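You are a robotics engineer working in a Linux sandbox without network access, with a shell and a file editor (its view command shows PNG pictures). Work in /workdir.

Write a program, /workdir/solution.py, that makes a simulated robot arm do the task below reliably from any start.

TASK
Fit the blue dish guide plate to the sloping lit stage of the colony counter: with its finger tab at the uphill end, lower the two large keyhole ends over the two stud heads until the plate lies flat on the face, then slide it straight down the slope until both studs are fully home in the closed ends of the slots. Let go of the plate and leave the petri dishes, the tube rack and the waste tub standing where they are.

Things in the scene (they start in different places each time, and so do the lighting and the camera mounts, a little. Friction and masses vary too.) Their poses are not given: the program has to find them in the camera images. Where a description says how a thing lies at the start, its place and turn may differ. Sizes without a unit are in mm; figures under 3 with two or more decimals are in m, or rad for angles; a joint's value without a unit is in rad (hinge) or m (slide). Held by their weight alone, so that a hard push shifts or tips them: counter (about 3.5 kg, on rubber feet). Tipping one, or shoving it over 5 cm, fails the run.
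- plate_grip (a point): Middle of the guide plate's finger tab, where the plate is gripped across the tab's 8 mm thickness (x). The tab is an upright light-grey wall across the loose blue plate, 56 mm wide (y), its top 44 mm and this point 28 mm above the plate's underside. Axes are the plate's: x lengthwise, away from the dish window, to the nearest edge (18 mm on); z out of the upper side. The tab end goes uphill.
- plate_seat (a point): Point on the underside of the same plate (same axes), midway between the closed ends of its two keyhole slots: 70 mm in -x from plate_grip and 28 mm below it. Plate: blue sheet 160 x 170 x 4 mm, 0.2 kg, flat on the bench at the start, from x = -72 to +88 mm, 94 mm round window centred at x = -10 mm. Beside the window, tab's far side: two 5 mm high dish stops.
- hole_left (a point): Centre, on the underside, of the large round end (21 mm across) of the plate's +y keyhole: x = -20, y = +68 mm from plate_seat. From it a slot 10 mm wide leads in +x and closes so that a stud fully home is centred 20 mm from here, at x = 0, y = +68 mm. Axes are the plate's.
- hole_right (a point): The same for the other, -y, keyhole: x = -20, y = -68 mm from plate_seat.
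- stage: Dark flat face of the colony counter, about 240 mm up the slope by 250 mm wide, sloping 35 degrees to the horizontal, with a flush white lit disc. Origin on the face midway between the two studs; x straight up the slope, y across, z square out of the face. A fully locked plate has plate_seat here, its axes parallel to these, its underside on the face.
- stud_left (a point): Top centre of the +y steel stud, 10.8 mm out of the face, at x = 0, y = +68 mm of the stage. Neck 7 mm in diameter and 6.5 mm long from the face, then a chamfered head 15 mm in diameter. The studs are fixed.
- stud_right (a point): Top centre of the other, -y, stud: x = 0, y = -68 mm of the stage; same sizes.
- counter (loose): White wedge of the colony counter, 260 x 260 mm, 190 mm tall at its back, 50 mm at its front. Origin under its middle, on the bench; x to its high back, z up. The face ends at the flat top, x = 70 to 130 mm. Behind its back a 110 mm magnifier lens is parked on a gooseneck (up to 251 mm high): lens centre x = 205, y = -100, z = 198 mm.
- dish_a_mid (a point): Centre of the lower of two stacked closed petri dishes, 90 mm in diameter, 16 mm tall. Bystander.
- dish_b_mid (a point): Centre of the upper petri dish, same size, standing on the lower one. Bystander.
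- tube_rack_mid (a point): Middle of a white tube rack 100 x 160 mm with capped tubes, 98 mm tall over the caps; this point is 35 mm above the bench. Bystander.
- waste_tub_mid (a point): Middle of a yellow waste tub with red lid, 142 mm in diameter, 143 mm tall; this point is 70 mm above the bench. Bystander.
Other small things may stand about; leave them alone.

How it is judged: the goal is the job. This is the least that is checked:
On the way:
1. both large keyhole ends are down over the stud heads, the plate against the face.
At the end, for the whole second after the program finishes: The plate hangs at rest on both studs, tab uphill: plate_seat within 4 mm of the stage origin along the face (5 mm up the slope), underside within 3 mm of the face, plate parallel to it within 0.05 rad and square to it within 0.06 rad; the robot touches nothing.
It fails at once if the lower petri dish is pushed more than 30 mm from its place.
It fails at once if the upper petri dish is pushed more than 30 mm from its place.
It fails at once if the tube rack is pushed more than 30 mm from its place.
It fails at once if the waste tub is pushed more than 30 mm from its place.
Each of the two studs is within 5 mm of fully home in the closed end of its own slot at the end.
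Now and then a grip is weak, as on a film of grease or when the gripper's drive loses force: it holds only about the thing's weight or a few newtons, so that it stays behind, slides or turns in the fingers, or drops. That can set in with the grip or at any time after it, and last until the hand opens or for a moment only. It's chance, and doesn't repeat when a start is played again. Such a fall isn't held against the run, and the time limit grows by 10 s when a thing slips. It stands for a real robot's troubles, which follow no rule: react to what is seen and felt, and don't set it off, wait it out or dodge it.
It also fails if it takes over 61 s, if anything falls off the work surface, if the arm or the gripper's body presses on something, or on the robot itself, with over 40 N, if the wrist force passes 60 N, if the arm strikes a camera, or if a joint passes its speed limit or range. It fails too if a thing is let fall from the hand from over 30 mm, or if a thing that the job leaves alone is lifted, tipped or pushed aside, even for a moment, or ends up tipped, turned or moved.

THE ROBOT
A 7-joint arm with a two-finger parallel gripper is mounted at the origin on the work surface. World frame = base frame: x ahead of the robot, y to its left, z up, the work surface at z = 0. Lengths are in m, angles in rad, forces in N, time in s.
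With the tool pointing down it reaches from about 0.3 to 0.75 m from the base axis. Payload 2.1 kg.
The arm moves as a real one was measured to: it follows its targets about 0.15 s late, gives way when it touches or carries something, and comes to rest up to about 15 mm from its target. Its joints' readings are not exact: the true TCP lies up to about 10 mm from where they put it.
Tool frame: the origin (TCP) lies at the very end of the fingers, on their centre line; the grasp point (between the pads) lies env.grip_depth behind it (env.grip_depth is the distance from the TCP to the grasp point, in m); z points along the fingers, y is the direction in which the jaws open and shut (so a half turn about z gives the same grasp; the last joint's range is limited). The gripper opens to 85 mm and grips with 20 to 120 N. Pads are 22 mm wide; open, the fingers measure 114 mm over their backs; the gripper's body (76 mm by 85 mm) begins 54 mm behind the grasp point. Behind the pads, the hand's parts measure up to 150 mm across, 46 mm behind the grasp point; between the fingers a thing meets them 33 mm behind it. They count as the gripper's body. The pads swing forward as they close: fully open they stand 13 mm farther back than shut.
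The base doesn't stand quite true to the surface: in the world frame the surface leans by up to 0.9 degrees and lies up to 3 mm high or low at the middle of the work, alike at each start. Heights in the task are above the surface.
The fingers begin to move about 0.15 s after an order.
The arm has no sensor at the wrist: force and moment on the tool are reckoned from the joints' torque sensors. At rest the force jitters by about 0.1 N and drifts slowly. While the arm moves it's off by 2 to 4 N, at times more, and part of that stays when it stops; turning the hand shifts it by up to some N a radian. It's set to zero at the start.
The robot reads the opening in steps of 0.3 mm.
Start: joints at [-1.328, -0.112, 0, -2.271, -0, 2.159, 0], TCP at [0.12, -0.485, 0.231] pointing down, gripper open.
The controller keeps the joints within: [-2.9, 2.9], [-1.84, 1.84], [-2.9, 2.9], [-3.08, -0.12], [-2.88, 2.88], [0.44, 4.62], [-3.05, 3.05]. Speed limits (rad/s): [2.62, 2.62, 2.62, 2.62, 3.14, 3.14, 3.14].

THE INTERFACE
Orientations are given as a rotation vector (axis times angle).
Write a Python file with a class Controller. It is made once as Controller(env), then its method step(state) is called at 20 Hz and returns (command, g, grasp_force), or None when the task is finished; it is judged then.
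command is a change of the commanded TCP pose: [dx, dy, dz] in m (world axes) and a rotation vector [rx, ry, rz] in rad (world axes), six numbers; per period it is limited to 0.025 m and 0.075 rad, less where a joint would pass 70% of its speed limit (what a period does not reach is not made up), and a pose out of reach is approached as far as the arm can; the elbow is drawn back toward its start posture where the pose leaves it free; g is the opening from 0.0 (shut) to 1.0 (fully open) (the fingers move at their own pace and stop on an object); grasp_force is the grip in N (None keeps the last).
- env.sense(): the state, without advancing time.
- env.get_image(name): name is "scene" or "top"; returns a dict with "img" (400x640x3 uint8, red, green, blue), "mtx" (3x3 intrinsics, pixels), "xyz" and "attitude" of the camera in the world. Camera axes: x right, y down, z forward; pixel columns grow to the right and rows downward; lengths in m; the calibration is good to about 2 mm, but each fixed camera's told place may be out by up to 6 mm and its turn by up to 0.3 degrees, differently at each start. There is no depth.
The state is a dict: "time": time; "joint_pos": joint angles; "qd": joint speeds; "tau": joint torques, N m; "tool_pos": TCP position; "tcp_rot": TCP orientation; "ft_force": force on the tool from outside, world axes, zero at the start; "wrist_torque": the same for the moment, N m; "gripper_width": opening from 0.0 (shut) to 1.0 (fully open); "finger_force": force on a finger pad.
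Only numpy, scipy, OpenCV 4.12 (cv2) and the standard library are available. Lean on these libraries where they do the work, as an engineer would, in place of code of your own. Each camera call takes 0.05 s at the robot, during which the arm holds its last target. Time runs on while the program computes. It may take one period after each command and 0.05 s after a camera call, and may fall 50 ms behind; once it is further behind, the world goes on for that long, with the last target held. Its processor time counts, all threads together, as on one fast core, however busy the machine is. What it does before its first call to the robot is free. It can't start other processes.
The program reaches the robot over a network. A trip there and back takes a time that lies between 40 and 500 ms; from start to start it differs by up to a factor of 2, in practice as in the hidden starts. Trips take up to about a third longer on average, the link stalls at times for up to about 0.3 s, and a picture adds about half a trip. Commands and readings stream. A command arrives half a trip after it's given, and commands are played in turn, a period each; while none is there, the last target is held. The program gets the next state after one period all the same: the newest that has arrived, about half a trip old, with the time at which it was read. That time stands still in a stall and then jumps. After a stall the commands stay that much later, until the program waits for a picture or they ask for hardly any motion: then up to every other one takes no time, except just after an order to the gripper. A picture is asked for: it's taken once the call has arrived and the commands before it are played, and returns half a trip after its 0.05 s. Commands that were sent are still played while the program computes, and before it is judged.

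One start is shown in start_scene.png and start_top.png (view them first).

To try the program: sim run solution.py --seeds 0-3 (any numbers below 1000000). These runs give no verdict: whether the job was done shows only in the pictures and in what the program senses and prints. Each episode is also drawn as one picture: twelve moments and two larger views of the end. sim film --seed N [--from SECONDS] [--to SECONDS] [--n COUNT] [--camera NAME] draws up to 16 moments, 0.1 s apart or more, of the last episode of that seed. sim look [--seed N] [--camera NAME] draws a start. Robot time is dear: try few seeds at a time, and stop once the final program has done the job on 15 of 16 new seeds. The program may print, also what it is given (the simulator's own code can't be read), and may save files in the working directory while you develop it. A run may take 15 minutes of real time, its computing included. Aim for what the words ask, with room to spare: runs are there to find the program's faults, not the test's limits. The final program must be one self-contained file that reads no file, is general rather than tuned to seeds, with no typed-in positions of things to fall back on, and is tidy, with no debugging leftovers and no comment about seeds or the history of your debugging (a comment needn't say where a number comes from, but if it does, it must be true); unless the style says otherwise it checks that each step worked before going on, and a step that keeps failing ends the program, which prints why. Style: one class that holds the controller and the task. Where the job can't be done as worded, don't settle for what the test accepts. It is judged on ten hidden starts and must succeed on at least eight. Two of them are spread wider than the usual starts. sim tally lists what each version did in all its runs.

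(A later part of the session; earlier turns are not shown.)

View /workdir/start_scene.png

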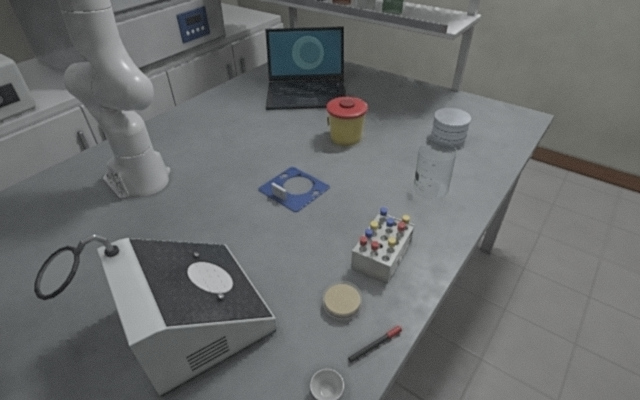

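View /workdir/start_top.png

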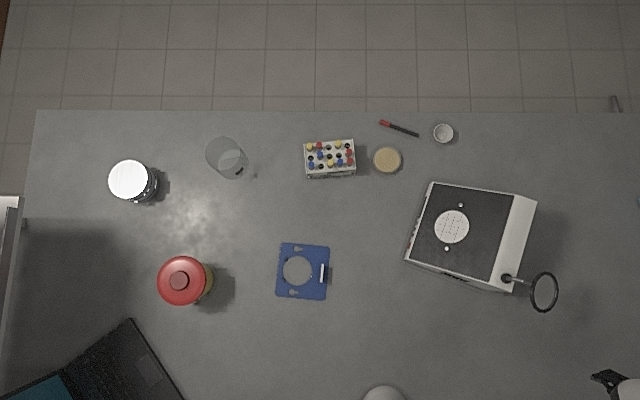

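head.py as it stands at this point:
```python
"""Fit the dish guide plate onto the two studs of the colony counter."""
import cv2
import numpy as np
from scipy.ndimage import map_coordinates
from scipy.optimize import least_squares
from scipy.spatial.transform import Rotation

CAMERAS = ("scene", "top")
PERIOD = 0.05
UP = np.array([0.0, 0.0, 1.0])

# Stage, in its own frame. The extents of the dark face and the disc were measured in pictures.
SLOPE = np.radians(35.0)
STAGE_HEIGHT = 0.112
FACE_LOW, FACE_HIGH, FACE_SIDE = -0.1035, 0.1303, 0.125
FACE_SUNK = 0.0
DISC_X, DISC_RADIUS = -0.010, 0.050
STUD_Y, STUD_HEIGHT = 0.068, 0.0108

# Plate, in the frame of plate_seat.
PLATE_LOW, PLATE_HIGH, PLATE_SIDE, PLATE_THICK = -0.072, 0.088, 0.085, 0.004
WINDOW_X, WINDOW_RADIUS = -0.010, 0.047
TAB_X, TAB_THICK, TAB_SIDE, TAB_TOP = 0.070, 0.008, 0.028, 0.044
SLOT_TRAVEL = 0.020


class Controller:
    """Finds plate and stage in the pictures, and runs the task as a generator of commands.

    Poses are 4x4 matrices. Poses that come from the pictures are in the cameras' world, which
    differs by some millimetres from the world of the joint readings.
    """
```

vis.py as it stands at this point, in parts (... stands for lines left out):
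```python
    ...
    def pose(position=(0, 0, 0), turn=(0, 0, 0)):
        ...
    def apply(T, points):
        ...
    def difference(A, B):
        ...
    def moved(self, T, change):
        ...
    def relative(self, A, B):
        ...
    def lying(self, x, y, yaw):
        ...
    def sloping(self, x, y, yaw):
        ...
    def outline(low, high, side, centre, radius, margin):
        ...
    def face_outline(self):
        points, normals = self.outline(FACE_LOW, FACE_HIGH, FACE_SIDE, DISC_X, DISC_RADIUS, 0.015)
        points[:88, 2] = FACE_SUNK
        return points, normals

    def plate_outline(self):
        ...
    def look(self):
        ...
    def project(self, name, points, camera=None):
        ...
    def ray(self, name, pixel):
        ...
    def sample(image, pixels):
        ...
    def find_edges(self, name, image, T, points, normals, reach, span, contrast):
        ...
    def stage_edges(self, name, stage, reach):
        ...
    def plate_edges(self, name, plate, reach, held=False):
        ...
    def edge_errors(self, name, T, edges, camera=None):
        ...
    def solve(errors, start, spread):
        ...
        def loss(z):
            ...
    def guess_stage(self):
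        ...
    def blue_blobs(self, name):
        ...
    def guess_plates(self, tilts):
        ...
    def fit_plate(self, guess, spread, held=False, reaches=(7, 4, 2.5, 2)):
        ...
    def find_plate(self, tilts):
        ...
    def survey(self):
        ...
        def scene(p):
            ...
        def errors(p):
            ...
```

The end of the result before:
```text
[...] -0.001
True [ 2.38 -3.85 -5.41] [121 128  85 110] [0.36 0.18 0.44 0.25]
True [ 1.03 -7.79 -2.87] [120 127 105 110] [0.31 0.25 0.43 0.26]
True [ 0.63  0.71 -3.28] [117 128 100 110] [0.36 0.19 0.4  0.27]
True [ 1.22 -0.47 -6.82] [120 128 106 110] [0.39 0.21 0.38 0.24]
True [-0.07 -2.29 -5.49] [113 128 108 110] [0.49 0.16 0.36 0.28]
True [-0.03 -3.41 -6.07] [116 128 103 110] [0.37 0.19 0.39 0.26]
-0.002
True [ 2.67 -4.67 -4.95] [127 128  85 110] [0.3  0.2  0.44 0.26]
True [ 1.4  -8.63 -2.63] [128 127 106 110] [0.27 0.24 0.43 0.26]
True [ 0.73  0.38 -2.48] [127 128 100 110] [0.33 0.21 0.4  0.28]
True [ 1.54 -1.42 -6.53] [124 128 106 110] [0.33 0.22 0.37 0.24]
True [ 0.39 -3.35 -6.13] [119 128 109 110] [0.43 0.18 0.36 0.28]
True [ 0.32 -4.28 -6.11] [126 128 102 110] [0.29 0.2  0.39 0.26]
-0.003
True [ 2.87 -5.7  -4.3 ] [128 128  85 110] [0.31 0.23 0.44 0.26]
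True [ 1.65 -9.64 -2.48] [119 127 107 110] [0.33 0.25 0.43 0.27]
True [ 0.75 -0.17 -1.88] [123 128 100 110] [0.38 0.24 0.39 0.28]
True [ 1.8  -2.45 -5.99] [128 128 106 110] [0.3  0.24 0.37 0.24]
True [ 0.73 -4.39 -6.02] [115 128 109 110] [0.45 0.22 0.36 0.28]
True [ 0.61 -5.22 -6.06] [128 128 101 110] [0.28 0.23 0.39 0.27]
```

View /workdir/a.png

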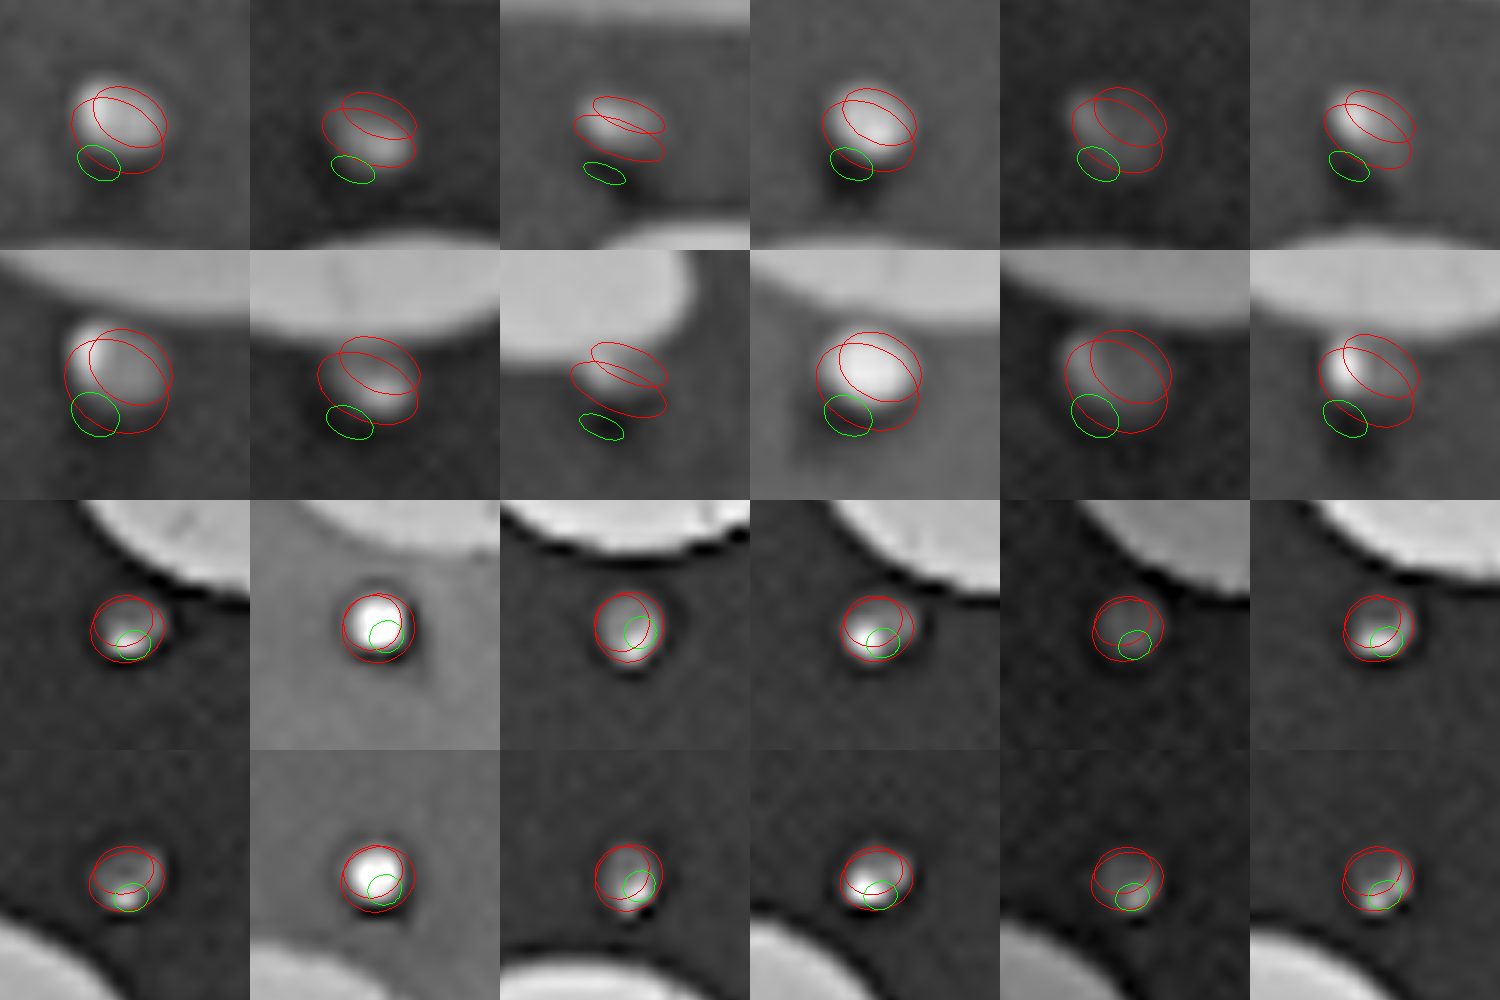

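```bash
cd /workdir; sed -i 's/FACE_SUNK = 0.0/FACE_Z, DISC_Z = -0.0012, 0.0007/' head.py; sed -i 's/points\[:88, 2\] = FACE_SUNK/points[:88, 2], points[88:, 2] = FACE_Z, DISC_Z/' vis.py
cat > mot.py <<'E'
    def __init__(self, env):
        self.env = env
        self.mtx, self.camera, self.grey, self.blue = {}, {}, {}, {}
        self.state = env.sense()
        self.goal = self.hand
        self.sent = self.hand
        self.trim = np.zeros(6)
        self.opening = 1.0
        self.task = self.run()

    def step(self, state):
        self.state = state
        return next(self.task, None)

    @property
    def hand(self):
        return self.pose(self.state["tool_pos"], self.state["tcp_rot"])

    def send(self, goal):
        self.goal = goal
        change = self.difference(self.moved(goal, self.trim), self.sent)
        change /= max(1, np.linalg.norm(change[:3]) / 0.024, np.linalg.norm(change[3:]) / 0.07)
        self.sent = self.moved(self.sent, change)
        return change, self.opening, 80.

    def wait(self, seconds):
        for _ in range(round(seconds / PERIOD)):
            yield self.send(self.goal)

    def move(self, *poses, speed=0.35, spin=0.9, ease=8):
        path = [self.goal]
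        for pose in poses:
            start = path[-1]
            change = self.difference(pose, start)
            count = max(1, int(np.ceil(max(np.linalg.norm(change[:3]) / speed, np.linalg.norm(change[3:]) / spin) / PERIOD)))
            path += [self.moved(start, change * k / count) for k in range(1, count + 1)]
        path = np.array([path[0]] * (ease - 2) + path + [path[-1]] * (ease - 1))
        for k in range(len(path) - ease + 1):
            mean = path[k:k + ease].mean(axis=0)
            u, _, vt = np.linalg.svd(mean[:3, :3])
            mean[:3, :3] = u @ vt
            yield self.send(mean)

    def run(self):
        self.look();print(self.survey())
        inv=np.linalg.inv
        G=np.array([[0,1,0,TAB_X],[1,0,0,0],[0,0,-1,.018],[0,0,0,1.]])
        grasp=self.plate@G
        up=lambda T,h:self.moved(T,np.r_[0,0,h,0,0,0])
        a=up(self.goal,.11);b=up(grasp,.22)
        m=self.moved(a,self.difference(b,a)*.5);m[:2,3]*=.45/np.hypot(*m[:2,3]);m[2,3]=.34
        self.opening=.55
        yield from self.move(a,m,b,up(grasp,.05))
        def fix(n):
            for i in range(n):
                yield from self.wait(.8)
                e=self.difference(self.goal,self.hand);print('%.2f'%self.state['time'],'err',e*1e3,'F',self.state['ft_force']);self.trim+=e
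        yield from fix(3)
        self.look()
        yield from self.move(grasp,speed=.08)
        yield from fix(2)
        self.opening=0
        yield from self.wait(1.2)
        print(self.state)
        self.look()
        yield from self.move(up(grasp,.13))
        yield from fix(1)
        def meas():
            nonlocal G
            self.look();self.state=self.env.sense()
            p,a=self.fit_plate(self.hand@inv(G),[.02]*3+[.05]*3,True)
            print('meas',self.relative(p,self.hand@inv(G))*1e3,a,'stage',self.relative(p,self.stage)*1e3);G=inv(p)@self.hand
        meas()
        at=lambda x,z:self.stage@self.pose((x,0,z))@G
        yield from self.move(at(-.12,.14),at(.02,.04))
        yield from fix(2)
        meas()
        yield from self.move(at(.02,.02),speed=.05)
        yield from fix(2)
        meas()
        yield from self.move(at(.02,.02),speed=.05)
        yield from fix(3)
        meas()
        yield from self.move(at(.02,-.003),speed=.02)
        yield from self.wait(.8)
        meas()
        yield from self.move(self.goal@self.pose((0,-.024,0)),speed=.02)
        yield from self.wait(.8)
        meas()
        self.opening=.5
        yield from self.wait(1)
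        yield from self.move(self.goal@self.pose((0,0,-.1)),speed=.2)
        yield from self.wait(.5)
        meas0=self.look();p,a=self.fit_plate(self.stage,[.02]*3+[.05]*3,True);print(self.relative(p,self.stage)*1e3,a)
E
cat > dev.py <<'E'

import pickle,time
np.set_printoptions(precision=1,suppress=True,linewidth=200)
Base=Controller
class Controller(Base):
    def __init__(s,env):
        s.log=[];s.shots=[];me=s
        class E:
            grip_depth=env.grip_depth
            def sense(_):return env.sense()
            def get_image(_,n):
                r=env.get_image(n);me.shots.append((n,r,dict(me.state),len(me.log)));return r
        Base.__init__(s,E())
    def step(s,st):
        r=Base.step(s,st)
        s.log.append((dict(st),s.goal.copy(),s.sent.copy(),s.opening))
        if r is None or (len(s.log)%100==0 and False):
            k=int(abs(s.shots[1][1]['xyz'][0])*1e6);print('log',k)
            pickle.dump(dict(log=s.log,shots=s.shots,stage=getattr(s,'stage',None),camera=s.camera,notes=getattr(s,'notes',None)),open(f'/workdir/data/r{k}.pkl','wb'))
        return r
E
cat head.py vis.py mot.py dev.py > exp.py; sim run exp.py --seeds 0
```

```text
seed 0: ran (32.12 s, 0.25 s of it while the program computed)
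  peaks (forces smoothed over 0.04 s; joint_speed as a share of its limit): {'wrist_N': 4.92, 'joint_speed': 0.39}
  printed:
    True
    5.17 err [  1.7   1.4   4.3   6.8 -12.2  -6. ] F [-6.9 -4.8 -0.8]
    5.97 err [-1.6 -0.4 -0.   3.8  0.2 15. ] F [-4.9 -4.4 -1.3]
    6.77 err [-1.6 -0.8 -0.4  1.2 -1.5 -0. ] F [-4.7 -3.5 -1.3]
    8.80 err [ 5.2  2.7 -3.2 -1.2  2.7 -0.2] F [-5.5 -3.7  0.5]
    9.59 err [ 1.4  0.7 -1.6 -2.7  5.5  0.1] F [-5.9 -4.6  0.2]
    {'time': 10.8, 'joint_pos': array([ 0.4,  0.6,  0. , -1.8, -0. ,  2.5, -0.1]), 'qd': array([ 0.,  0., -0.,  0.,  0., -0., -0.]), 'tau': array([  2. , -48.7,   2. ,  25. ,   1.8,   4.6,  -0.2]), 'tool_pos': array([0.6, 0.3, 0. ]), 'tcp_rot': array([3. , 0.9, 0. ]), 'ft_force': array([-6. , -5.1,  1.9]), 'wrist_torque': array([-1. ,  1.2,  0.3]), 'finger_force': 81.49278402328491, 'gripper_width': 0.07470725995316159}
    12.64 err [-7.5 -2.5  4.7 -2.9 19.4  0.6] F [-5.8 -2.3 -2.8]
    meas [  0.5  -0.1  -1.3 -13.7   2.2  -6. ] [49 16] stage [-318.7 -385.1  237.1  395.3  523.  1229.1]
    16.07 err [  3.2  -1.6   0.1 -11.2 -39.5  -4.2] F [-2.8  1.5 -3.9]
    16.88 err [-0.7 -0.  -0.3 -2.2 -3.6 -3.9] F [-3.3  0.4 -4.7]
    meas [ -3.   -0.4   0.9   4.6 -12.2   9.6] [65 34] stage [ 16.6  -0.1  41.4   4.  -11.8  15.1]
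    18.75 err [-0.3  0.2  0.3 -1.3  0.9 -0.5] F [-2.9 -1.2 -3.6]
    19.55 err [-0.8  0.   0.3 -0.7  3.1 -1.5] F [-2.  -1.1 -3.9]
    meas [-0.  -0.   0.1  5.1 -0.1 -0.8] [65 30] stage [19.3  0.7 20.4  7.7  2.9 -0.6]
    20.98 err [-0.8 -0.1  1.1 -1.6  7.4 -4.2] F [-1.5 -0.7 -3.9]
    21.78 err [-1.  -0.   1.2 -1.4  8.  -4.5] F [-1.6  0.1 -3.7]
    22.57 err [-1.1  0.1  1.2 -1.3  8.4 -4.7] F [-1.8  0.3 -3.5]
    meas [-0.2 -0.4 -0.  -6.5  2.6  2.8] [65 30] stage [18.5  0.5 19.9  0.7  9.3  3.5]
    meas [ 0.4  0.3  1.2  2.  -9.3  0.3] [65 31] stage [ 24.5  -3.    2.6 -11.2 -19.1  -5.4]
    meas [ 0.1  0.3 -0.6  5.7 11.1 -7.5] [65 29] stage [  6.3  -1.3   1.   11.5  -9.1 -14.5]
    [  0.4  -1.2   0.8  12.  -11.2  -5.6] [64 44]
    log 400910
seed 0 drawn, picture: /workdir/pics/film_7_0.png
1 run
```

View /workdir/pics/film_7_0.png

```bash
cd /workdir; cat > plot.py <<'E'
import sys,pickle,glob,os
exec(open('head.py').read()+open('vis.py').read())
np.set_printoptions(precision=1,suppress=True,linewidth=200)
f=sys.argv[1] if len(sys.argv)>1 and sys.argv[1]!='-' else max(glob.glob('data/r*.pkl'),key=os.path.getmtime)
if f.isdigit(): f=f'data/r{f}.pkl'
D=pickle.load(open(f,'rb'));c=Controller();S=D['stage']
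if __name__=='__main__':
  t0,t1,k=map(float,sys.argv[2:5])
  for i,(st,g,s,o) in enumerate(D['log']):
    if t0<=st['time']<=t1 and i%int(k)==0:
        H=c.pose(st['tool_pos'],st['tcp_rot']);B=S if len(sys.argv)<6 else np.eye(4)
        rot=lambda d:np.r_[B[:3,:3].T@d[:3],B[:3,:3].T@d[3:]]*1e3
        print('%.2f'%st['time'],'p',c.apply(np.linalg.inv(B),H[:3,3])*1e3,'goal-h',rot(c.difference(g,H)),'sent-h',rot(c.difference(s,H)),'F',B[:3,:3].T@st['ft_force'],'M',B[:3,:3].T@st['wrist_torque']*10,'w %.1f ff %.0f'%(st['gripper_width']*85,st['finger_force']))
E
python3 plot.py - 15 30 3; cat > shots.py <<'E'
exec(open('plot.py').read().split('if __name')[0])
c.camera=D['camera'];c.mtx={n:r['mtx'] for n,r,_,_ in D['shots']};T={n:[] for n in CAMERAS}
for n,r,st,i in D['shots'][2:]:
    u=np.clip(c.project(n,st['tool_pos']).astype(int)-[80,80],0,[480,240])
    im=cv2.resize(r['img'][u[1]:u[1]+160,u[0]:u[0]+160,::-1],None,fx=2.4,fy=2.4,interpolation=cv2.INTER_CUBIC);cv2.putText(im,'%.1f'%st['time'],(5,20),0,.6,(0,255,0));T[n].append(im)
z=0*im;rows=[]
for k in range(0,len(T['top']),5):
    for n in CAMERAS: rows.append(np.hstack((T[n][k:k+5]+[z]*5)[:5]))
cv2.imwrite('a.png',np.vstack(rows))
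E
python3 shots.py
```

View /workdir/a.png

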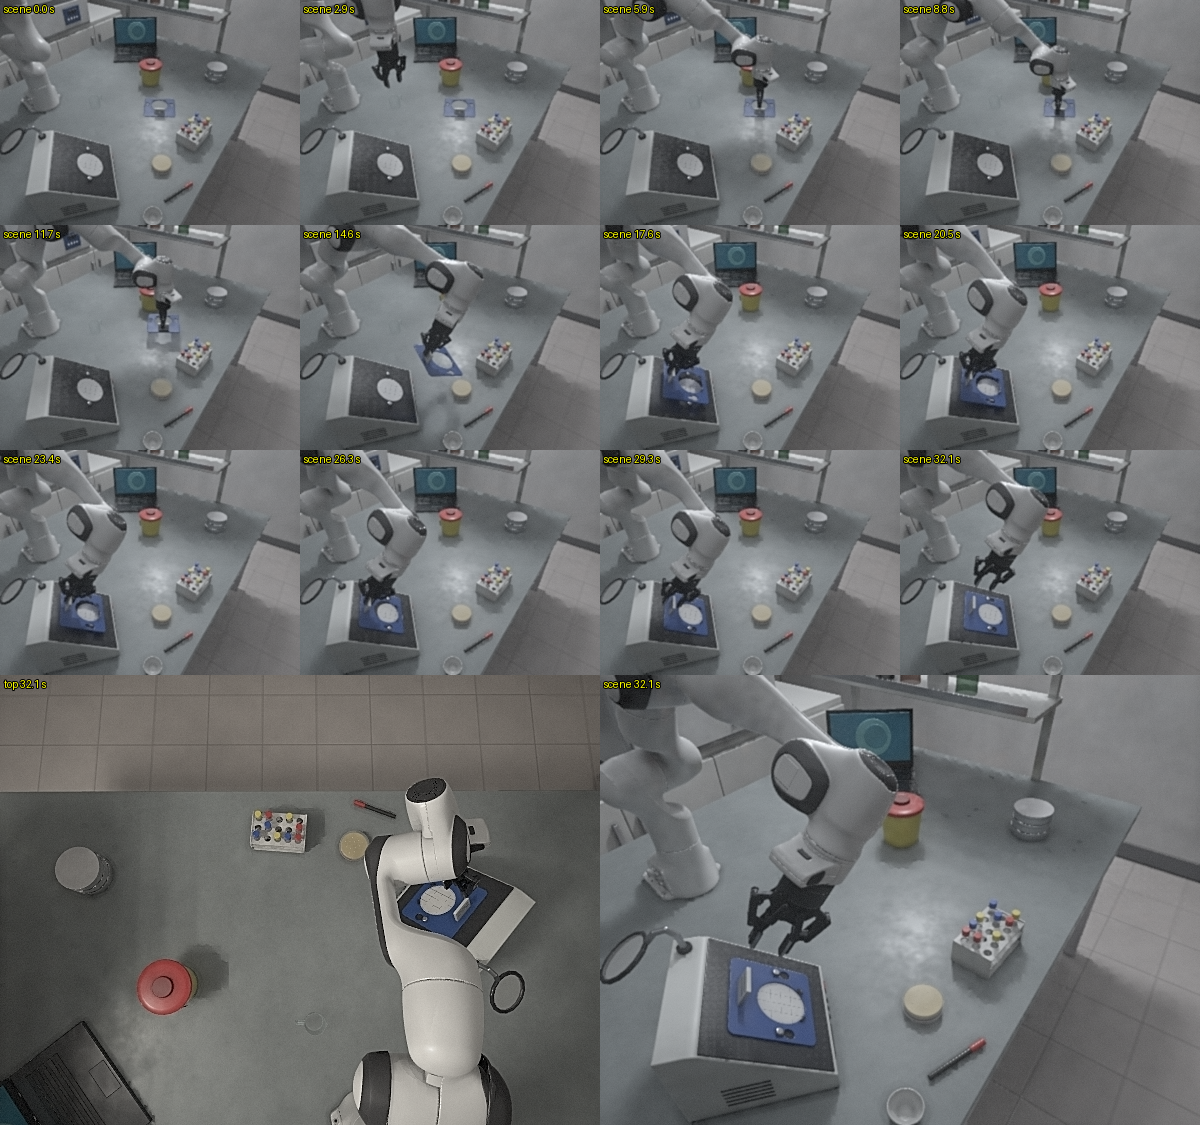

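```text
15.03 p [ 13.   10.8 111.5] goal-h [ 59.  -10.5 -39.5  17.7  24.9 -26.6] sent-h [ 61.7 -13.1 -37.   11.7  19.4 -10.9] F [-1.1 -2.8 -4.1] M [-5.7  8.8  1.4] w 6.4 ff 81
15.17 p [54.7 13.6 86.4] goal-h [ 33.  -13.3 -25.7  32.8  41.2  -1.7] sent-h [ 35.8 -15.9 -23.1  26.6  35.8  14.1] F [ 1.5 -2.7 -5.1] M [-4.7  5.3  1.1] w 6.4 ff 81
15.32 p [86.   7.2 66.1] goal-h [ 3.4 -6.9 -6.6 42.3 29.9  6.1] sent-h [ 6.2 -9.5 -4.1 36.2 24.7 21.9] F [ 1.4 -3.3 -5.1] M [-5.6  6.7  1.2] w 6.4 ff 81
15.47 p [94.2 -0.5 59.6] goal-h [-4.7  0.8 -0.2 39.  17.1 -2.9] sent-h [-2.  -1.8  2.4 33.  11.8 13. ] F [ 1.9 -3.7 -5.8] M [-6.3  4.5  1.4] w 6.4 ff 81
15.62 p [91.1 -3.7 60.2] goal-h [ -1.6   4.   -0.7  31.9  12.6 -15.5] sent-h [ 1.1  1.4  1.9 26.   7.2  0.3] F [-1.2 -1.1 -3.7] M [-1.7  9.6  0.3] w 6.4 ff 81
15.78 p [89.7 -4.  60.4] goal-h [ -0.2   4.3  -0.9  28.   15.7 -21.2] sent-h [ 2.5  1.7  1.6 22.  10.3 -5.4] F [-2.5 -1.7 -3.6] M [-2.8 11.9  0.7] w 6.4 ff 81
15.92 p [90.1 -3.5 59.7] goal-h [ -0.6   3.8  -0.3  27.4  17.4 -22.7] sent-h [ 2.1  1.2  2.3 21.5 11.9 -6.9] F [-1.8 -3.2 -3.8] M [-5.6 10.9  1.4] w 6.4 ff 81
16.07 p [90.2 -3.2 58.8] goal-h [ -0.7   3.5   0.6  27.8  17.6 -24.8] sent-h [  1.3   4.3   3.8  49.8  29.8 -33.8] F [-1.6 -3.1 -3.6] M [-5.5 10.9  1.4] w 6.4 ff 81
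16.22 p [89.9 -2.9 58.9] goal-h [ -0.5   3.2   0.6  26.6  16.8 -26.5] sent-h [  1.6   4.    3.8  48.5  29.  -35.5] F [-1.  -4.3 -3.7] M [-8.1  9.5  1.8] w 6.4 ff 81
16.38 p [89.3  1.8 59.8] goal-h [ 0.2 -1.5 -0.4  5.1  6.3 -9.8] sent-h [  2.2  -0.7   2.8  27.1  18.4 -18.8] F [ 1.6 -4.1 -4.7] M [-7.6  4.7  1.8] w 6.4 ff 81
16.52 p [89.9  1.2 60.3] goal-h [-0.5 -0.9 -0.8  2.2  1.8 -5.9] sent-h [  1.5  -0.1   2.4  24.2  13.9 -14.9] F [-0.6 -2.5 -5. ] M [-4.9  7.9  1.4] w 6.4 ff 81
16.68 p [89.6  0.7 60.4] goal-h [-0.2 -0.4 -1.   1.5  0.4 -5.5] sent-h [  1.8   0.4   2.2  23.5  12.5 -14.5] F [-1.  -3.2 -4.8] M [-6.2  8.7  1.8] w 6.4 ff 81
16.82 p [89.3  0.7 60.1] goal-h [ 0.2 -0.4 -0.7  1.2  0.6 -5.6] sent-h [  2.2   0.4   2.5  23.2  12.7 -14.6] F [-1.4 -3.1 -5.5] M [-6.2  9.   1.7] w 6.4 ff 81
17.25 p [89.2  1.1 60.1] goal-h [ 0.6 -0.8 -2.4  0.1  0.3 -6.3] sent-h [  2.8  -0.4   0.3  23.2  13.1 -20.9] F [-0.5 -2.7 -5.1] M [-5.1  7.7  1.3] w 6.4 ff 81
17.39 p [89.4  0.8 59.5] goal-h [ 1.  -0.6 -6.4 -0.7  3.5 -4.9] sent-h [  3.2  -0.2  -3.7  22.4  16.3 -19.4] F [-0.1 -1.2 -5.2] M [-2.9  6.9  0.7] w 6.4 ff 81
17.54 p [90.   0.6 56.6] goal-h [  1.5  -0.4 -10.5  -1.3   7.   -5. ] sent-h [  3.7  -0.1  -7.8  21.9  19.8 -19.5] F [ 0.2 -1.9 -7.2] M [-4.5  5.2  0.9] w 6.4 ff 81
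17.69 p [91.1  0.9 50.7] goal-h [  1.2  -0.8 -10.   -0.5   7.9  -4.6] sent-h [  3.4  -0.4  -7.4  22.6  20.7 -19.1] F [-0.2 -4.2 -5.1] M [-7.8  7.1  2.1] w 6.4 ff 81
17.84 p [92.3  1.2 43.2] goal-h [ 0.3 -1.1 -5.2  1.3  6.3 -2.8] sent-h [  2.6  -0.7  -2.5  24.5  19.  -17.3] F [-0.8 -4.3 -4. ] M [-7.8  8.7  2.2] w 6.4 ff 81
17.99 p [93.   1.1 38.1] goal-h [-0.3 -1.  -0.4  2.4  3.2 -1. ] sent-h [  2.   -0.6   2.3  25.5  15.9 -15.5] F [ 0.1 -1.9 -3.1] M [-3.6  7.6  1. ] w 6.4 ff 81
18.15 p [92.9  0.6 36.9] goal-h [-0.2 -0.5  0.8  1.8  0.7 -0.3] sent-h [  2.   -0.1   3.4  24.9  13.5 -14.9] F [-0.9 -1.4 -2.7] M [-2.9  9.4  0.7] w 6.4 ff 81
18.30 p [92.7  0.3 37.7] goal-h [ 0.  -0.2  0.   0.6 -0.6 -0.4] sent-h [  2.3   0.2   2.7  23.7  12.1 -14.9] F [-0.4 -0.9 -3.7] M [-2.4  7.9  0.6] w 6.4 ff 81
18.45 p [92.7  0.3 37.8] goal-h [ 0.1 -0.2 -0.1  0.1 -1.1 -0.4] sent-h [  2.3   0.2   2.5  23.2  11.6 -15. ] F [ 0.5 -0.9 -4.2] M [-2.1  6.3  0.5] w 6.4 ff 81
18.60 p [92.6  0.3 37.5] goal-h [ 0.1 -0.3  0.1  0.1 -1.2 -0.4] sent-h [  2.3   0.1   2.8  23.3  11.5 -15. ] F [ 0.5 -0.7 -4. ] M [-1.7  6.5  0.3] w 6.4 ff 81
18.75 p [92.5  0.4 37.5] goal-h [ 0.2 -0.3  0.2 -0.1 -1.5 -0.5] sent-h [  2.7  -0.3   3.1  22.9   9.7 -15.6] F [ 0.3 -1.4 -4.6] M [-3.1  6.4  0.7] w 6.4 ff 81
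18.90 p [92.4  0.5 37.5] goal-h [ 0.3 -0.4  0.1 -0.6 -1.9 -0.5] sent-h [  2.8  -0.4   3.   22.5   9.3 -15.6] F [ 0.  -0.8 -4.5] M [-1.9  6.9  0.5] w 6.4 ff 81
19.04 p [92.3  0.6 37.8] goal-h [ 0.4 -0.5 -0.1 -1.5 -1.8 -0.2] sent-h [  2.8  -0.4   2.8  21.5   9.4 -15.2] F [ 0.1 -0.3 -4.7] M [-1.2  6.6  0.2] w 6.4 ff 81
19.20 p [92.2  0.5 37.8] goal-h [ 0.5 -0.5 -0.1 -1.9 -1.9 -0.1] sent-h [  2.9  -0.4   2.8  21.1   9.3 -15.2] F [-0.2 -0.6 -4.4] M [-1.9  7.2  0.4] w 6.4 ff 81
19.35 p [92.2  0.6 37.7] goal-h [ 0.5 -0.5 -0.1 -2.1 -2.2 -0.1] sent-h [  2.9  -0.5   2.8  20.9   9.  -15.2] F [-0.1 -0.9 -4.9] M [-2.3  6.9  0.5] w 6.4 ff 81
19.50 p [92.2  0.7 37.7] goal-h [ 0.5 -0.6 -0.  -2.3 -2.5 -0.1] sent-h [  3.   -0.6   2.9  20.7   8.8 -15.2] F [-0.3 -0.8 -4.8] M [-2.2  7.5  0.5] w 6.4 ff 81
19.88 p [92.1  0.8 37.7] goal-h [ 0.6 -0.6 -0.1 -4.5 -3.   0.2] sent-h [  3.6  -1.2   2.8  16.1   5.6 -15.1] F [-0.4 -1.  -3.9] M [-2.4  7.9  0.8] w 6.4 ff 81
20.03 p [92.1  0.8 37.7] goal-h [ 0.7 -0.6 -0.1 -6.3 -3.2  0.4] sent-h [  3.7  -1.2   2.8  14.3   5.5 -14.8] F [-0.5 -1.1 -3.7] M [-2.6  8.   0.7] w 6.4 ff 81
20.18 p [92.   0.7 37.5] goal-h [ 0.7 -0.5  0.1 -6.9 -3.9  0.5] sent-h [  3.8  -1.1   3.   13.7   4.8 -14.8] F [-0.7 -1.4 -3.5] M [-3.   8.4  0.9] w 6.4 ff 81
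20.32 p [92.   0.7 37.2] goal-h [ 0.8 -0.5  0.4 -6.1 -4.6  0.4] sent-h [  3.8  -1.1   3.3  14.5   4.1 -14.8] F [-0.6 -1.2 -3.9] M [-2.7  8.   0.8] w 6.4 ff 81
20.48 p [91.8  0.7 37. ] goal-h [ 0.9 -0.4  0.6 -5.6 -5.3  0.1] sent-h [  3.9  -1.    3.5  15.    3.4 -15.1] F [-0.8 -0.4 -4.1] M [-1.3  8.4  0.4] w 6.4 ff 81
20.62 p [91.7  0.7 37. ] goal-h [ 1.  -0.4  0.6 -5.7 -5.6 -0.4] sent-h [  4.   -1.    3.4  14.9   3.1 -15.6] F [-1.1 -0.5 -4.1] M [-1.4  8.6  0.5] w 6.4 ff 81
20.78 p [91.7  0.7 37. ] goal-h [ 1.1 -0.5  0.5 -5.9 -5.9 -0.7] sent-h [  4.1  -1.1   3.4  14.7   2.8 -16. ] F [-1.  -0.6 -3.9] M [-1.6  8.8  0.5] w 6.4 ff 81
20.93 p [91.7  0.8 37. ] goal-h [ 1.1 -0.5  0.5 -6.  -6.1 -0.8] sent-h [  4.1  -1.1   3.4  14.6   2.6 -16. ] F [-1.  -0.7 -4.3] M [-2.   8.5  0.6] w 6.4 ff 81
21.08 p [91.6  0.8 37. ] goal-h [ 1.1 -0.5  0.6 -6.1 -6.2 -0.8] sent-h [  5.2  -1.7   4.    8.5  -3.7 -16.9] F [-0.8 -0.7 -4. ] M [-1.9  8.4  0.6] w 6.4 ff 81
21.23 p [91.6  0.8 37. ] goal-h [ 1.1 -0.6  0.6 -6.3 -6.1 -0.8] sent-h [  5.2  -1.7   4.    8.3  -3.6 -16.8] F [-0.6 -0.8 -3.7] M [-2.2  8.2  0.6] w 6.4 ff 81
21.38 p [91.6  0.9 37. ] goal-h [ 1.1 -0.6  0.6 -6.5 -6.  -0.7] sent-h [  5.2  -1.7   4.    8.1  -3.5 -16.8] F [-0.5 -1.2 -3.5] M [-2.4  8.1  0.6] w 6.4 ff 81
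21.53 p [91.6  0.9 37. ] goal-h [ 1.2 -0.7  0.6 -6.6 -6.1 -0.8] sent-h [  5.3  -1.8   4.    8.   -3.6 -16.8] F [-0.9 -1.4 -3.5] M [-2.8  8.8  0.9] w 6.4 ff 81
21.68 p [91.6  0.9 37. ] goal-h [ 1.2 -0.7  0.6 -6.7 -6.3 -0.7] sent-h [  5.3  -1.8   4.    7.9  -3.7 -16.8] F [-1.2 -1.2 -3.9] M [-2.8  9.   0.8] w 6.4 ff 81
21.83 p [91.5  1.  37. ] goal-h [ 1.2 -0.7  0.6 -6.8 -6.4 -0.8] sent-h [  6.5  -2.5   4.6   1.1 -10.2 -17.6] F [-1.2 -1.4 -3.5] M [-2.9  9.3  1. ] w 6.4 ff 81
21.98 p [91.5  1.  37. ] goal-h [ 1.2 -0.7  0.6 -6.9 -6.4 -0.7] sent-h [  6.5  -2.6   4.6   1.  -10.2 -17.5] F [-1.  -1.5 -3.5] M [-3.   9.   1.1] w 6.4 ff 81
22.13 p [91.6  1.  37. ] goal-h [ 1.2 -0.8  0.6 -6.9 -6.4 -0.7] sent-h [  6.5  -2.6   4.6   0.9 -10.2 -17.5] F [-1.  -1.5 -3.6] M [-3.1  9.2  1. ] w 6.4 ff 81
22.28 p [91.5  1.  37. ] goal-h [ 1.2 -0.8  0.6 -7.  -6.4 -0.7] sent-h [  6.5  -2.6   4.6   0.8 -10.2 -17.5] F [-1.1 -1.7 -3.6] M [-3.4  9.1  1. ] w 6.4 ff 81
22.43 p [91.5  1.1 37. ] goal-h [ 1.2 -0.8  0.6 -7.1 -6.5 -0.7] sent-h [  6.5  -2.6   4.6   0.7 -10.3 -17.5] F [-1.3 -1.6 -3.3] M [-3.4  9.4  1. ] w 6.4 ff 81
22.57 p [91.5  1.1 37. ] goal-h [ 1.2 -0.8  0.5 -7.1 -6.6 -0.7] sent-h [  7.8  -3.5   5.1  -6.4 -17.  -18.2] F [-1.2 -1.6 -3.4] M [-3.2  9.3  1. ] w 6.4 ff 81
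22.97 p [91.5  1.1 37. ] goal-h [ 1.3 -0.8 -0.6 -6.9 -6.9 -0.9] sent-h [  7.8  -3.5   4.   -6.2 -17.3 -18.4] F [-1.3 -1.4 -3.6] M [-3.1  9.4  0.9] w 6.4 ff 81
23.12 p [91.7  1.  36.9] goal-h [ 1.1 -0.8 -2.8 -5.8 -6.7 -1. ] sent-h [  7.6  -3.4   1.8  -5.1 -17.1 -18.5] F [-0.7 -1.2 -3.8] M [-2.8  8.2  0.7] w 6.4 ff 81
23.27 p [92.3  1.3 36.5] goal-h [ 0.5 -1.  -5.4 -4.5 -6.7 -0.5] sent-h [  7.   -3.7  -0.7  -3.9 -17.1 -18. ] F [-0.8 -2.8 -4.2] M [-5.5  8.3  1.5] w 6.4 ff 81
23.42 p [93.3  1.4 35.4] goal-h [-0.5 -1.1 -7.2 -2.2 -6.1  0.3] sent-h [  6.   -3.8  -2.6  -1.5 -16.5 -17.2] F [-0.9 -2.3 -3.7] M [-4.5  8.7  1.5] w 6.4 ff 81
23.57 p [94.3  0.3 32.6] goal-h [-1.5 -0.  -7.4  2.6 -2.8  0.6] sent-h [  5.   -2.7  -2.8   3.3 -13.3 -16.8] F [-0.4 -1.3 -4.7] M [-2.9  7.3  0.8] w 6.4 ff 81
23.71 p [95.2 -1.  29.7] goal-h [-2.4  1.3 -7.5  7.3  1.   0.7] sent-h [  4.2  -1.3  -2.9   8.1  -9.6 -16.7] F [ 1.7 -1.9 -5.4] M [-3.7  3.8  0.7] w 6.4 ff 81
23.87 p [95.9 -2.1 27.2] goal-h [-3.1  2.5 -8.  11.5  4.1  1.3] sent-h [  3.4  -0.2  -3.4  12.3  -6.5 -16.1] F [-1.8 -0.2 -5.2] M [ 2.1 12.3  0.3] w 6.4 ff 81
24.02 p [95.7 -2.3 26.5] goal-h [-2.9  2.6 -9.8 11.9  4.2  2.5] sent-h [  3.7  -0.   -5.2  12.7  -6.3 -15. ] F [-2.8 -0.1 -5.2] M [ 1.9 13.9  0.5] w 6.4 ff 81
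24.06 p [95.7 -2.3 25.9] goal-h [ -2.8   2.6 -10.7  12.1   4.    2.6] sent-h [  3.7  -0.   -6.1  12.9  -6.5 -14.8] F [-3.3  0.3 -5.8] M [ 2.5 14.5  0.1] w 6.4 ff 81
24.32 p [96.2 -2.9 21. ] goal-h [-3.3  3.2 -6.2 14.   5.5  6.5] sent-h [  3.2   0.6  -1.6  14.8  -5.1 -10.9] F [-0.7  0.1 -4.4] M [ 1.1 10.4 -1.9] w 6.4 ff 81
24.47 p [96.4 -3.  20.7] goal-h [-3.5  3.4 -5.9 14.5  5.9  8. ] sent-h [ 3.1  0.7 -1.3 15.2 -4.6 -9.4] F [-0.3  0.5 -3.6] M [ 1.6  9.4 -1.6] w 6.4 ff 81
24.62 p [96.8 -3.2 20. ] goal-h [-3.9  3.5 -5.2 14.   8.8  6.7] sent-h [  2.6   0.9  -0.6  14.8  -1.8 -10.7] F [-0.4 -2.3 -0.7] M [-2.7  8.7  0.9] w 6.4 ff 81
24.77 p [96.8 -3.1 20. ] goal-h [-3.9  3.5 -5.2 13.4  9.5  6.1] sent-h [  2.6   0.8  -0.6  14.2  -1.  -11.3] F [ 0.1 -2.9 -1.5] M [-4.3  8.5  1.3] w 6.4 ff 81
24.91 p [96.8 -3.1 20. ] goal-h [-3.9  3.5 -5.2 13.3  9.6  6. ] sent-h [  2.6   0.8  -0.6  14.1  -0.9 -11.4] F [ 0.2 -3.1 -1.5] M [-4.5  8.5  1.4] w 6.4 ff 81
25.06 p [96.8 -3.1 20. ] goal-h [-3.9  3.5 -5.2 13.3  9.7  6. ] sent-h [  2.6   0.8  -0.6  14.1  -0.9 -11.4] F [ 0.3 -3.1 -1.5] M [-4.7  8.1  1.2] w 6.4 ff 81
25.47 p [96.8 -3.1 20. ] goal-h [-4.7  3.4 -5.2 13.1  9.8  5.7] sent-h [  1.9   0.8  -0.6  13.9  -0.8 -11.7] F [ 0.2 -3.2 -1.6] M [-4.8  8.1  1.3] w 6.4 ff 81
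25.62 p [96.8 -3.1 20. ] goal-h [-6.4  3.4 -5.2 13.   9.9  5.6] sent-h [  0.1   0.8  -0.6  13.8  -0.7 -11.8] F [ 0.4 -2.9 -1.7] M [-4.3  7.6  1.1] w 6.4 ff 81
25.77 p [96.5 -3.2 20. ] goal-h [-8.9  3.6 -5.2 12.9  9.7  4.9] sent-h [ -2.4   0.9  -0.6  13.7  -0.8 -12.5] F [ 1.1 -2.6 -1.5] M [-3.8  6.5  1. ] w 6.4 ff 81
25.92 p [95.1 -4.1 20.1] goal-h [-10.4   4.5  -5.3  13.1   9.5   3.1] sent-h [ -3.9   1.8  -0.7  13.9  -1.1 -14.3] F [ 0.4 -2.6 -2.6] M [-4.1  6.8  1.1] w 6.4 ff 81
26.07 p [92.8 -5.2 20.1] goal-h [-11.    5.6  -5.2  13.3   9.5   2. ] sent-h [ -4.4   2.9  -0.6  14.1  -1.1 -15.5] F [ 1.4 -2.4 -0.8] M [-3.4  6.3  0.9] w 6.4 ff 81
26.22 p [90.3 -6.1 20. ] goal-h [-11.4   6.6  -5.1  13.3   9.4   1.6] sent-h [ -4.9   3.9  -0.5  14.1  -1.1 -15.8] F [ 1.1 -2.1 -4. ] M [-2.6  5.   0.6] w 6.4 ff 81
26.37 p [89.3 -6.  19.8] goal-h [-13.3   6.5  -4.9  11.7   9.9   2.3] sent-h [ -6.7   3.8  -0.3  12.6  -0.6 -15.1] F [ 2.7 -1.4 -4.1] M [-1.   1.   0.7] w 6.4 ff 81
26.52 p [88.5 -5.5 19.7] goal-h [-15.4   6.   -4.7   9.4  10.3   2.7] sent-h [ -8.8   3.4  -0.1  10.2  -0.2 -14.8] F [ 4.5 -1.  -3.5] M [ 0.9 -2.6  0.7] w 6.4 ff 81
26.67 p [87.5 -4.8 19.4] goal-h [-16.9   5.3  -4.5   5.9  11.4   3. ] sent-h [-10.3   2.7   0.1   6.8   0.9 -14.5] F [ 5.2 -0.6 -4.3] M [ 2.4 -5.   0.8] w 6.4 ff 81
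26.82 p [86.5 -4.1 19.5] goal-h [-17.3   4.5  -4.5   3.5  13.2   3.2] sent-h [-10.7   1.9   0.1   4.3   2.7 -14.3] F [ 6.4  1.1 -3.5] M [ 5.8 -7.8  0.3] w 6.4 ff 81
26.92 p [85.7 -3.4 19.5] goal-h [-16.9   3.9  -4.5   2.2  14.1   3.4] sent-h [-10.3   1.2   0.1   3.1   3.6 -14.1] F [ 6.5  0.9 -4.2] M [ 5.6 -8.4  0.5] w 6.4 ff 81
26.92 p [85.7 -3.4 19.5] goal-h [-16.9   3.9  -4.5   2.2  14.1   3.4] sent-h [-10.3   1.2   0.1   3.1   3.6 -14.1] F [ 6.5  0.9 -4.2] M [ 5.6 -8.4  0.5] w 6.4 ff 81
27.26 p [78.6 -2.2 19. ] goal-h [-9.7  2.7 -4.  -3.7 10.8  7.4] sent-h [ -3.1   0.    0.6  -2.9   0.4 -10. ] F [-0.7  0.5 -2.2] M [ 2.   8.4 -0.4] w 6.4 ff 81
27.42 p [78.4 -2.1 19. ] goal-h [-9.6  2.6 -4.  -3.7 10.9  7.4] sent-h [ -3.   -0.    0.6  -2.9   0.5 -10.1] F [-0.9  0.4 -2.5] M [ 1.4  9.3 -0.6] w 6.4 ff 81
27.57 p [78.4 -2.1 19. ] goal-h [-9.6  2.6 -4.  -3.7 10.9  7.3] sent-h [ -3.   -0.    0.6  -2.9   0.5 -10.2] F [-0.8  0.3 -2.5] M [ 1.3  9.3 -0.5] w 6.4 ff 81
27.71 p [78.4 -2.1 18.9] goal-h [-9.6  2.6 -4.  -3.7 10.9  7.3] sent-h [ -3.   -0.    0.6  -2.9   0.5 -10.2] F [-0.8  0.2 -2.5] M [ 1.1  9.3 -0.5] w 6.4 ff 81
28.10 p [78.4 -2.1 18.9] goal-h [-9.6  2.6 -4.  -3.7 10.9  7.3] sent-h [ -3.   -0.    0.6  -2.9   0.5 -10.2] F [-0.8  0.2 -2.5] M [ 1.   9.2 -0.3] w 6.4 ff 81
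28.25 p [78.3 -2.2 18.9] goal-h [-9.5  2.7 -3.9 -3.6 11.   7.2] sent-h [ -2.9   0.    0.7  -2.8   0.6 -10.3] F [-1.5 -1.3 -2.2] M [-3.6  9.8  1.3] w 13.6 ff 0
28.39 p [77.8 -2.4 18.9] goal-h [-9.   2.9 -3.9 -3.7 11.   6.3] sent-h [ -2.4   0.2   0.7  -2.9   0.6 -11.2] F [ 0.1 -1.9 -2.1] M [-3.8  6.5  1. ] w 34.6 ff 0
28.42 p [77.8 -2.4 18.9] goal-h [-8.9  2.9 -3.9 -3.7 11.1  6.3] sent-h [ -2.4   0.2   0.7  -2.9   0.6 -11.2] F [ 0.4 -2.  -2. ] M [-3.7  6.3  1.1] w 38.4 ff 0
28.70 p [77.8 -2.4 18.9] goal-h [-8.9  2.9 -3.9 -3.7 11.1  6.3] sent-h [ -2.4   0.2   0.7  -2.9   0.6 -11.2] F [-0.2 -1.6 -2.1] M [-3.4  7.2  1.1] w 42.4 ff 0
28.84 p [77.8 -2.4 18.9] goal-h [-8.9  2.9 -3.9 -3.7 11.1  6.3] sent-h [ -2.4   0.2   0.7  -2.9   0.6 -11.2] F [-0.5 -2.  -2.1] M [-4.   7.6  1.2] w 42.4 ff 0
29.00 p [77.8 -2.4 18.9] goal-h [-8.9  2.9 -2.8 -3.7 11.1  6.3] sent-h [ -2.4   0.2   1.8  -2.9   0.6 -11.2] F [-0.2 -1.8 -1.9] M [-3.8  7.1  1.1] w 42.4 ff 0
29.14 p [77.8 -2.4 18.9] goal-h [-8.9  2.7  7.4 -3.7 11.   6.3] sent-h [ -2.3   0.1  12.   -2.9   0.6 -11.2] F [-0.  -1.7 -2.1] M [-3.7  6.7  1.1] w 42.4 ff 0
29.30 p [77.  -2.  20.4] goal-h [-7.9  2.1 26.4 -6.3 10.   5.7] sent-h [ -1.4  -0.5  31.   -5.5  -0.4 -11.8] F [ 0.4 -1.7 -3.8] M [-3.7  5.8  1. ] w 42.4 ff 0
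29.45 p [74.3  2.  32.1] goal-h [ -5.   -2.1  41.9 -21.9   3.9   7. ] sent-h [  1.6  -4.8  46.6 -21.1  -6.3 -10.6] F [ 0.8 -1.8 -4.7] M [-4.2  4.7  1. ] w 42.4 ff 0
29.60 p [73.9  3.6 56.6] goal-h [ -4.4  -4.   41.4 -31.2   5.9  12.2] sent-h [  2.1  -6.7  46.  -30.5  -4.3  -5.5] F [ 0.5 -1.9 -6.3] M [-4.5  3.8  1.2] w 42.4 ff 0
29.75 p [74.5  2.7 86.6] goal-h [ -4.9  -3.2  25.  -35.7   6.2  20.9] sent-h [  1.6  -5.8  29.6 -35.   -4.    3.3] F [ 1.2 -3.6 -2.3] M [-7.   4.   1.9] w 42.4 ff 0
29.89 p [ 76.    0.8 108.2] goal-h [ -6.5  -1.4   6.7 -36.6   5.1  28.9] sent-h [  0.1  -4.1  11.3 -36.   -5.1  11.3] F [ 0.1 -5.2 -2.7] M [-10.3   5.5   2.9] w 42.4 ff 0
```

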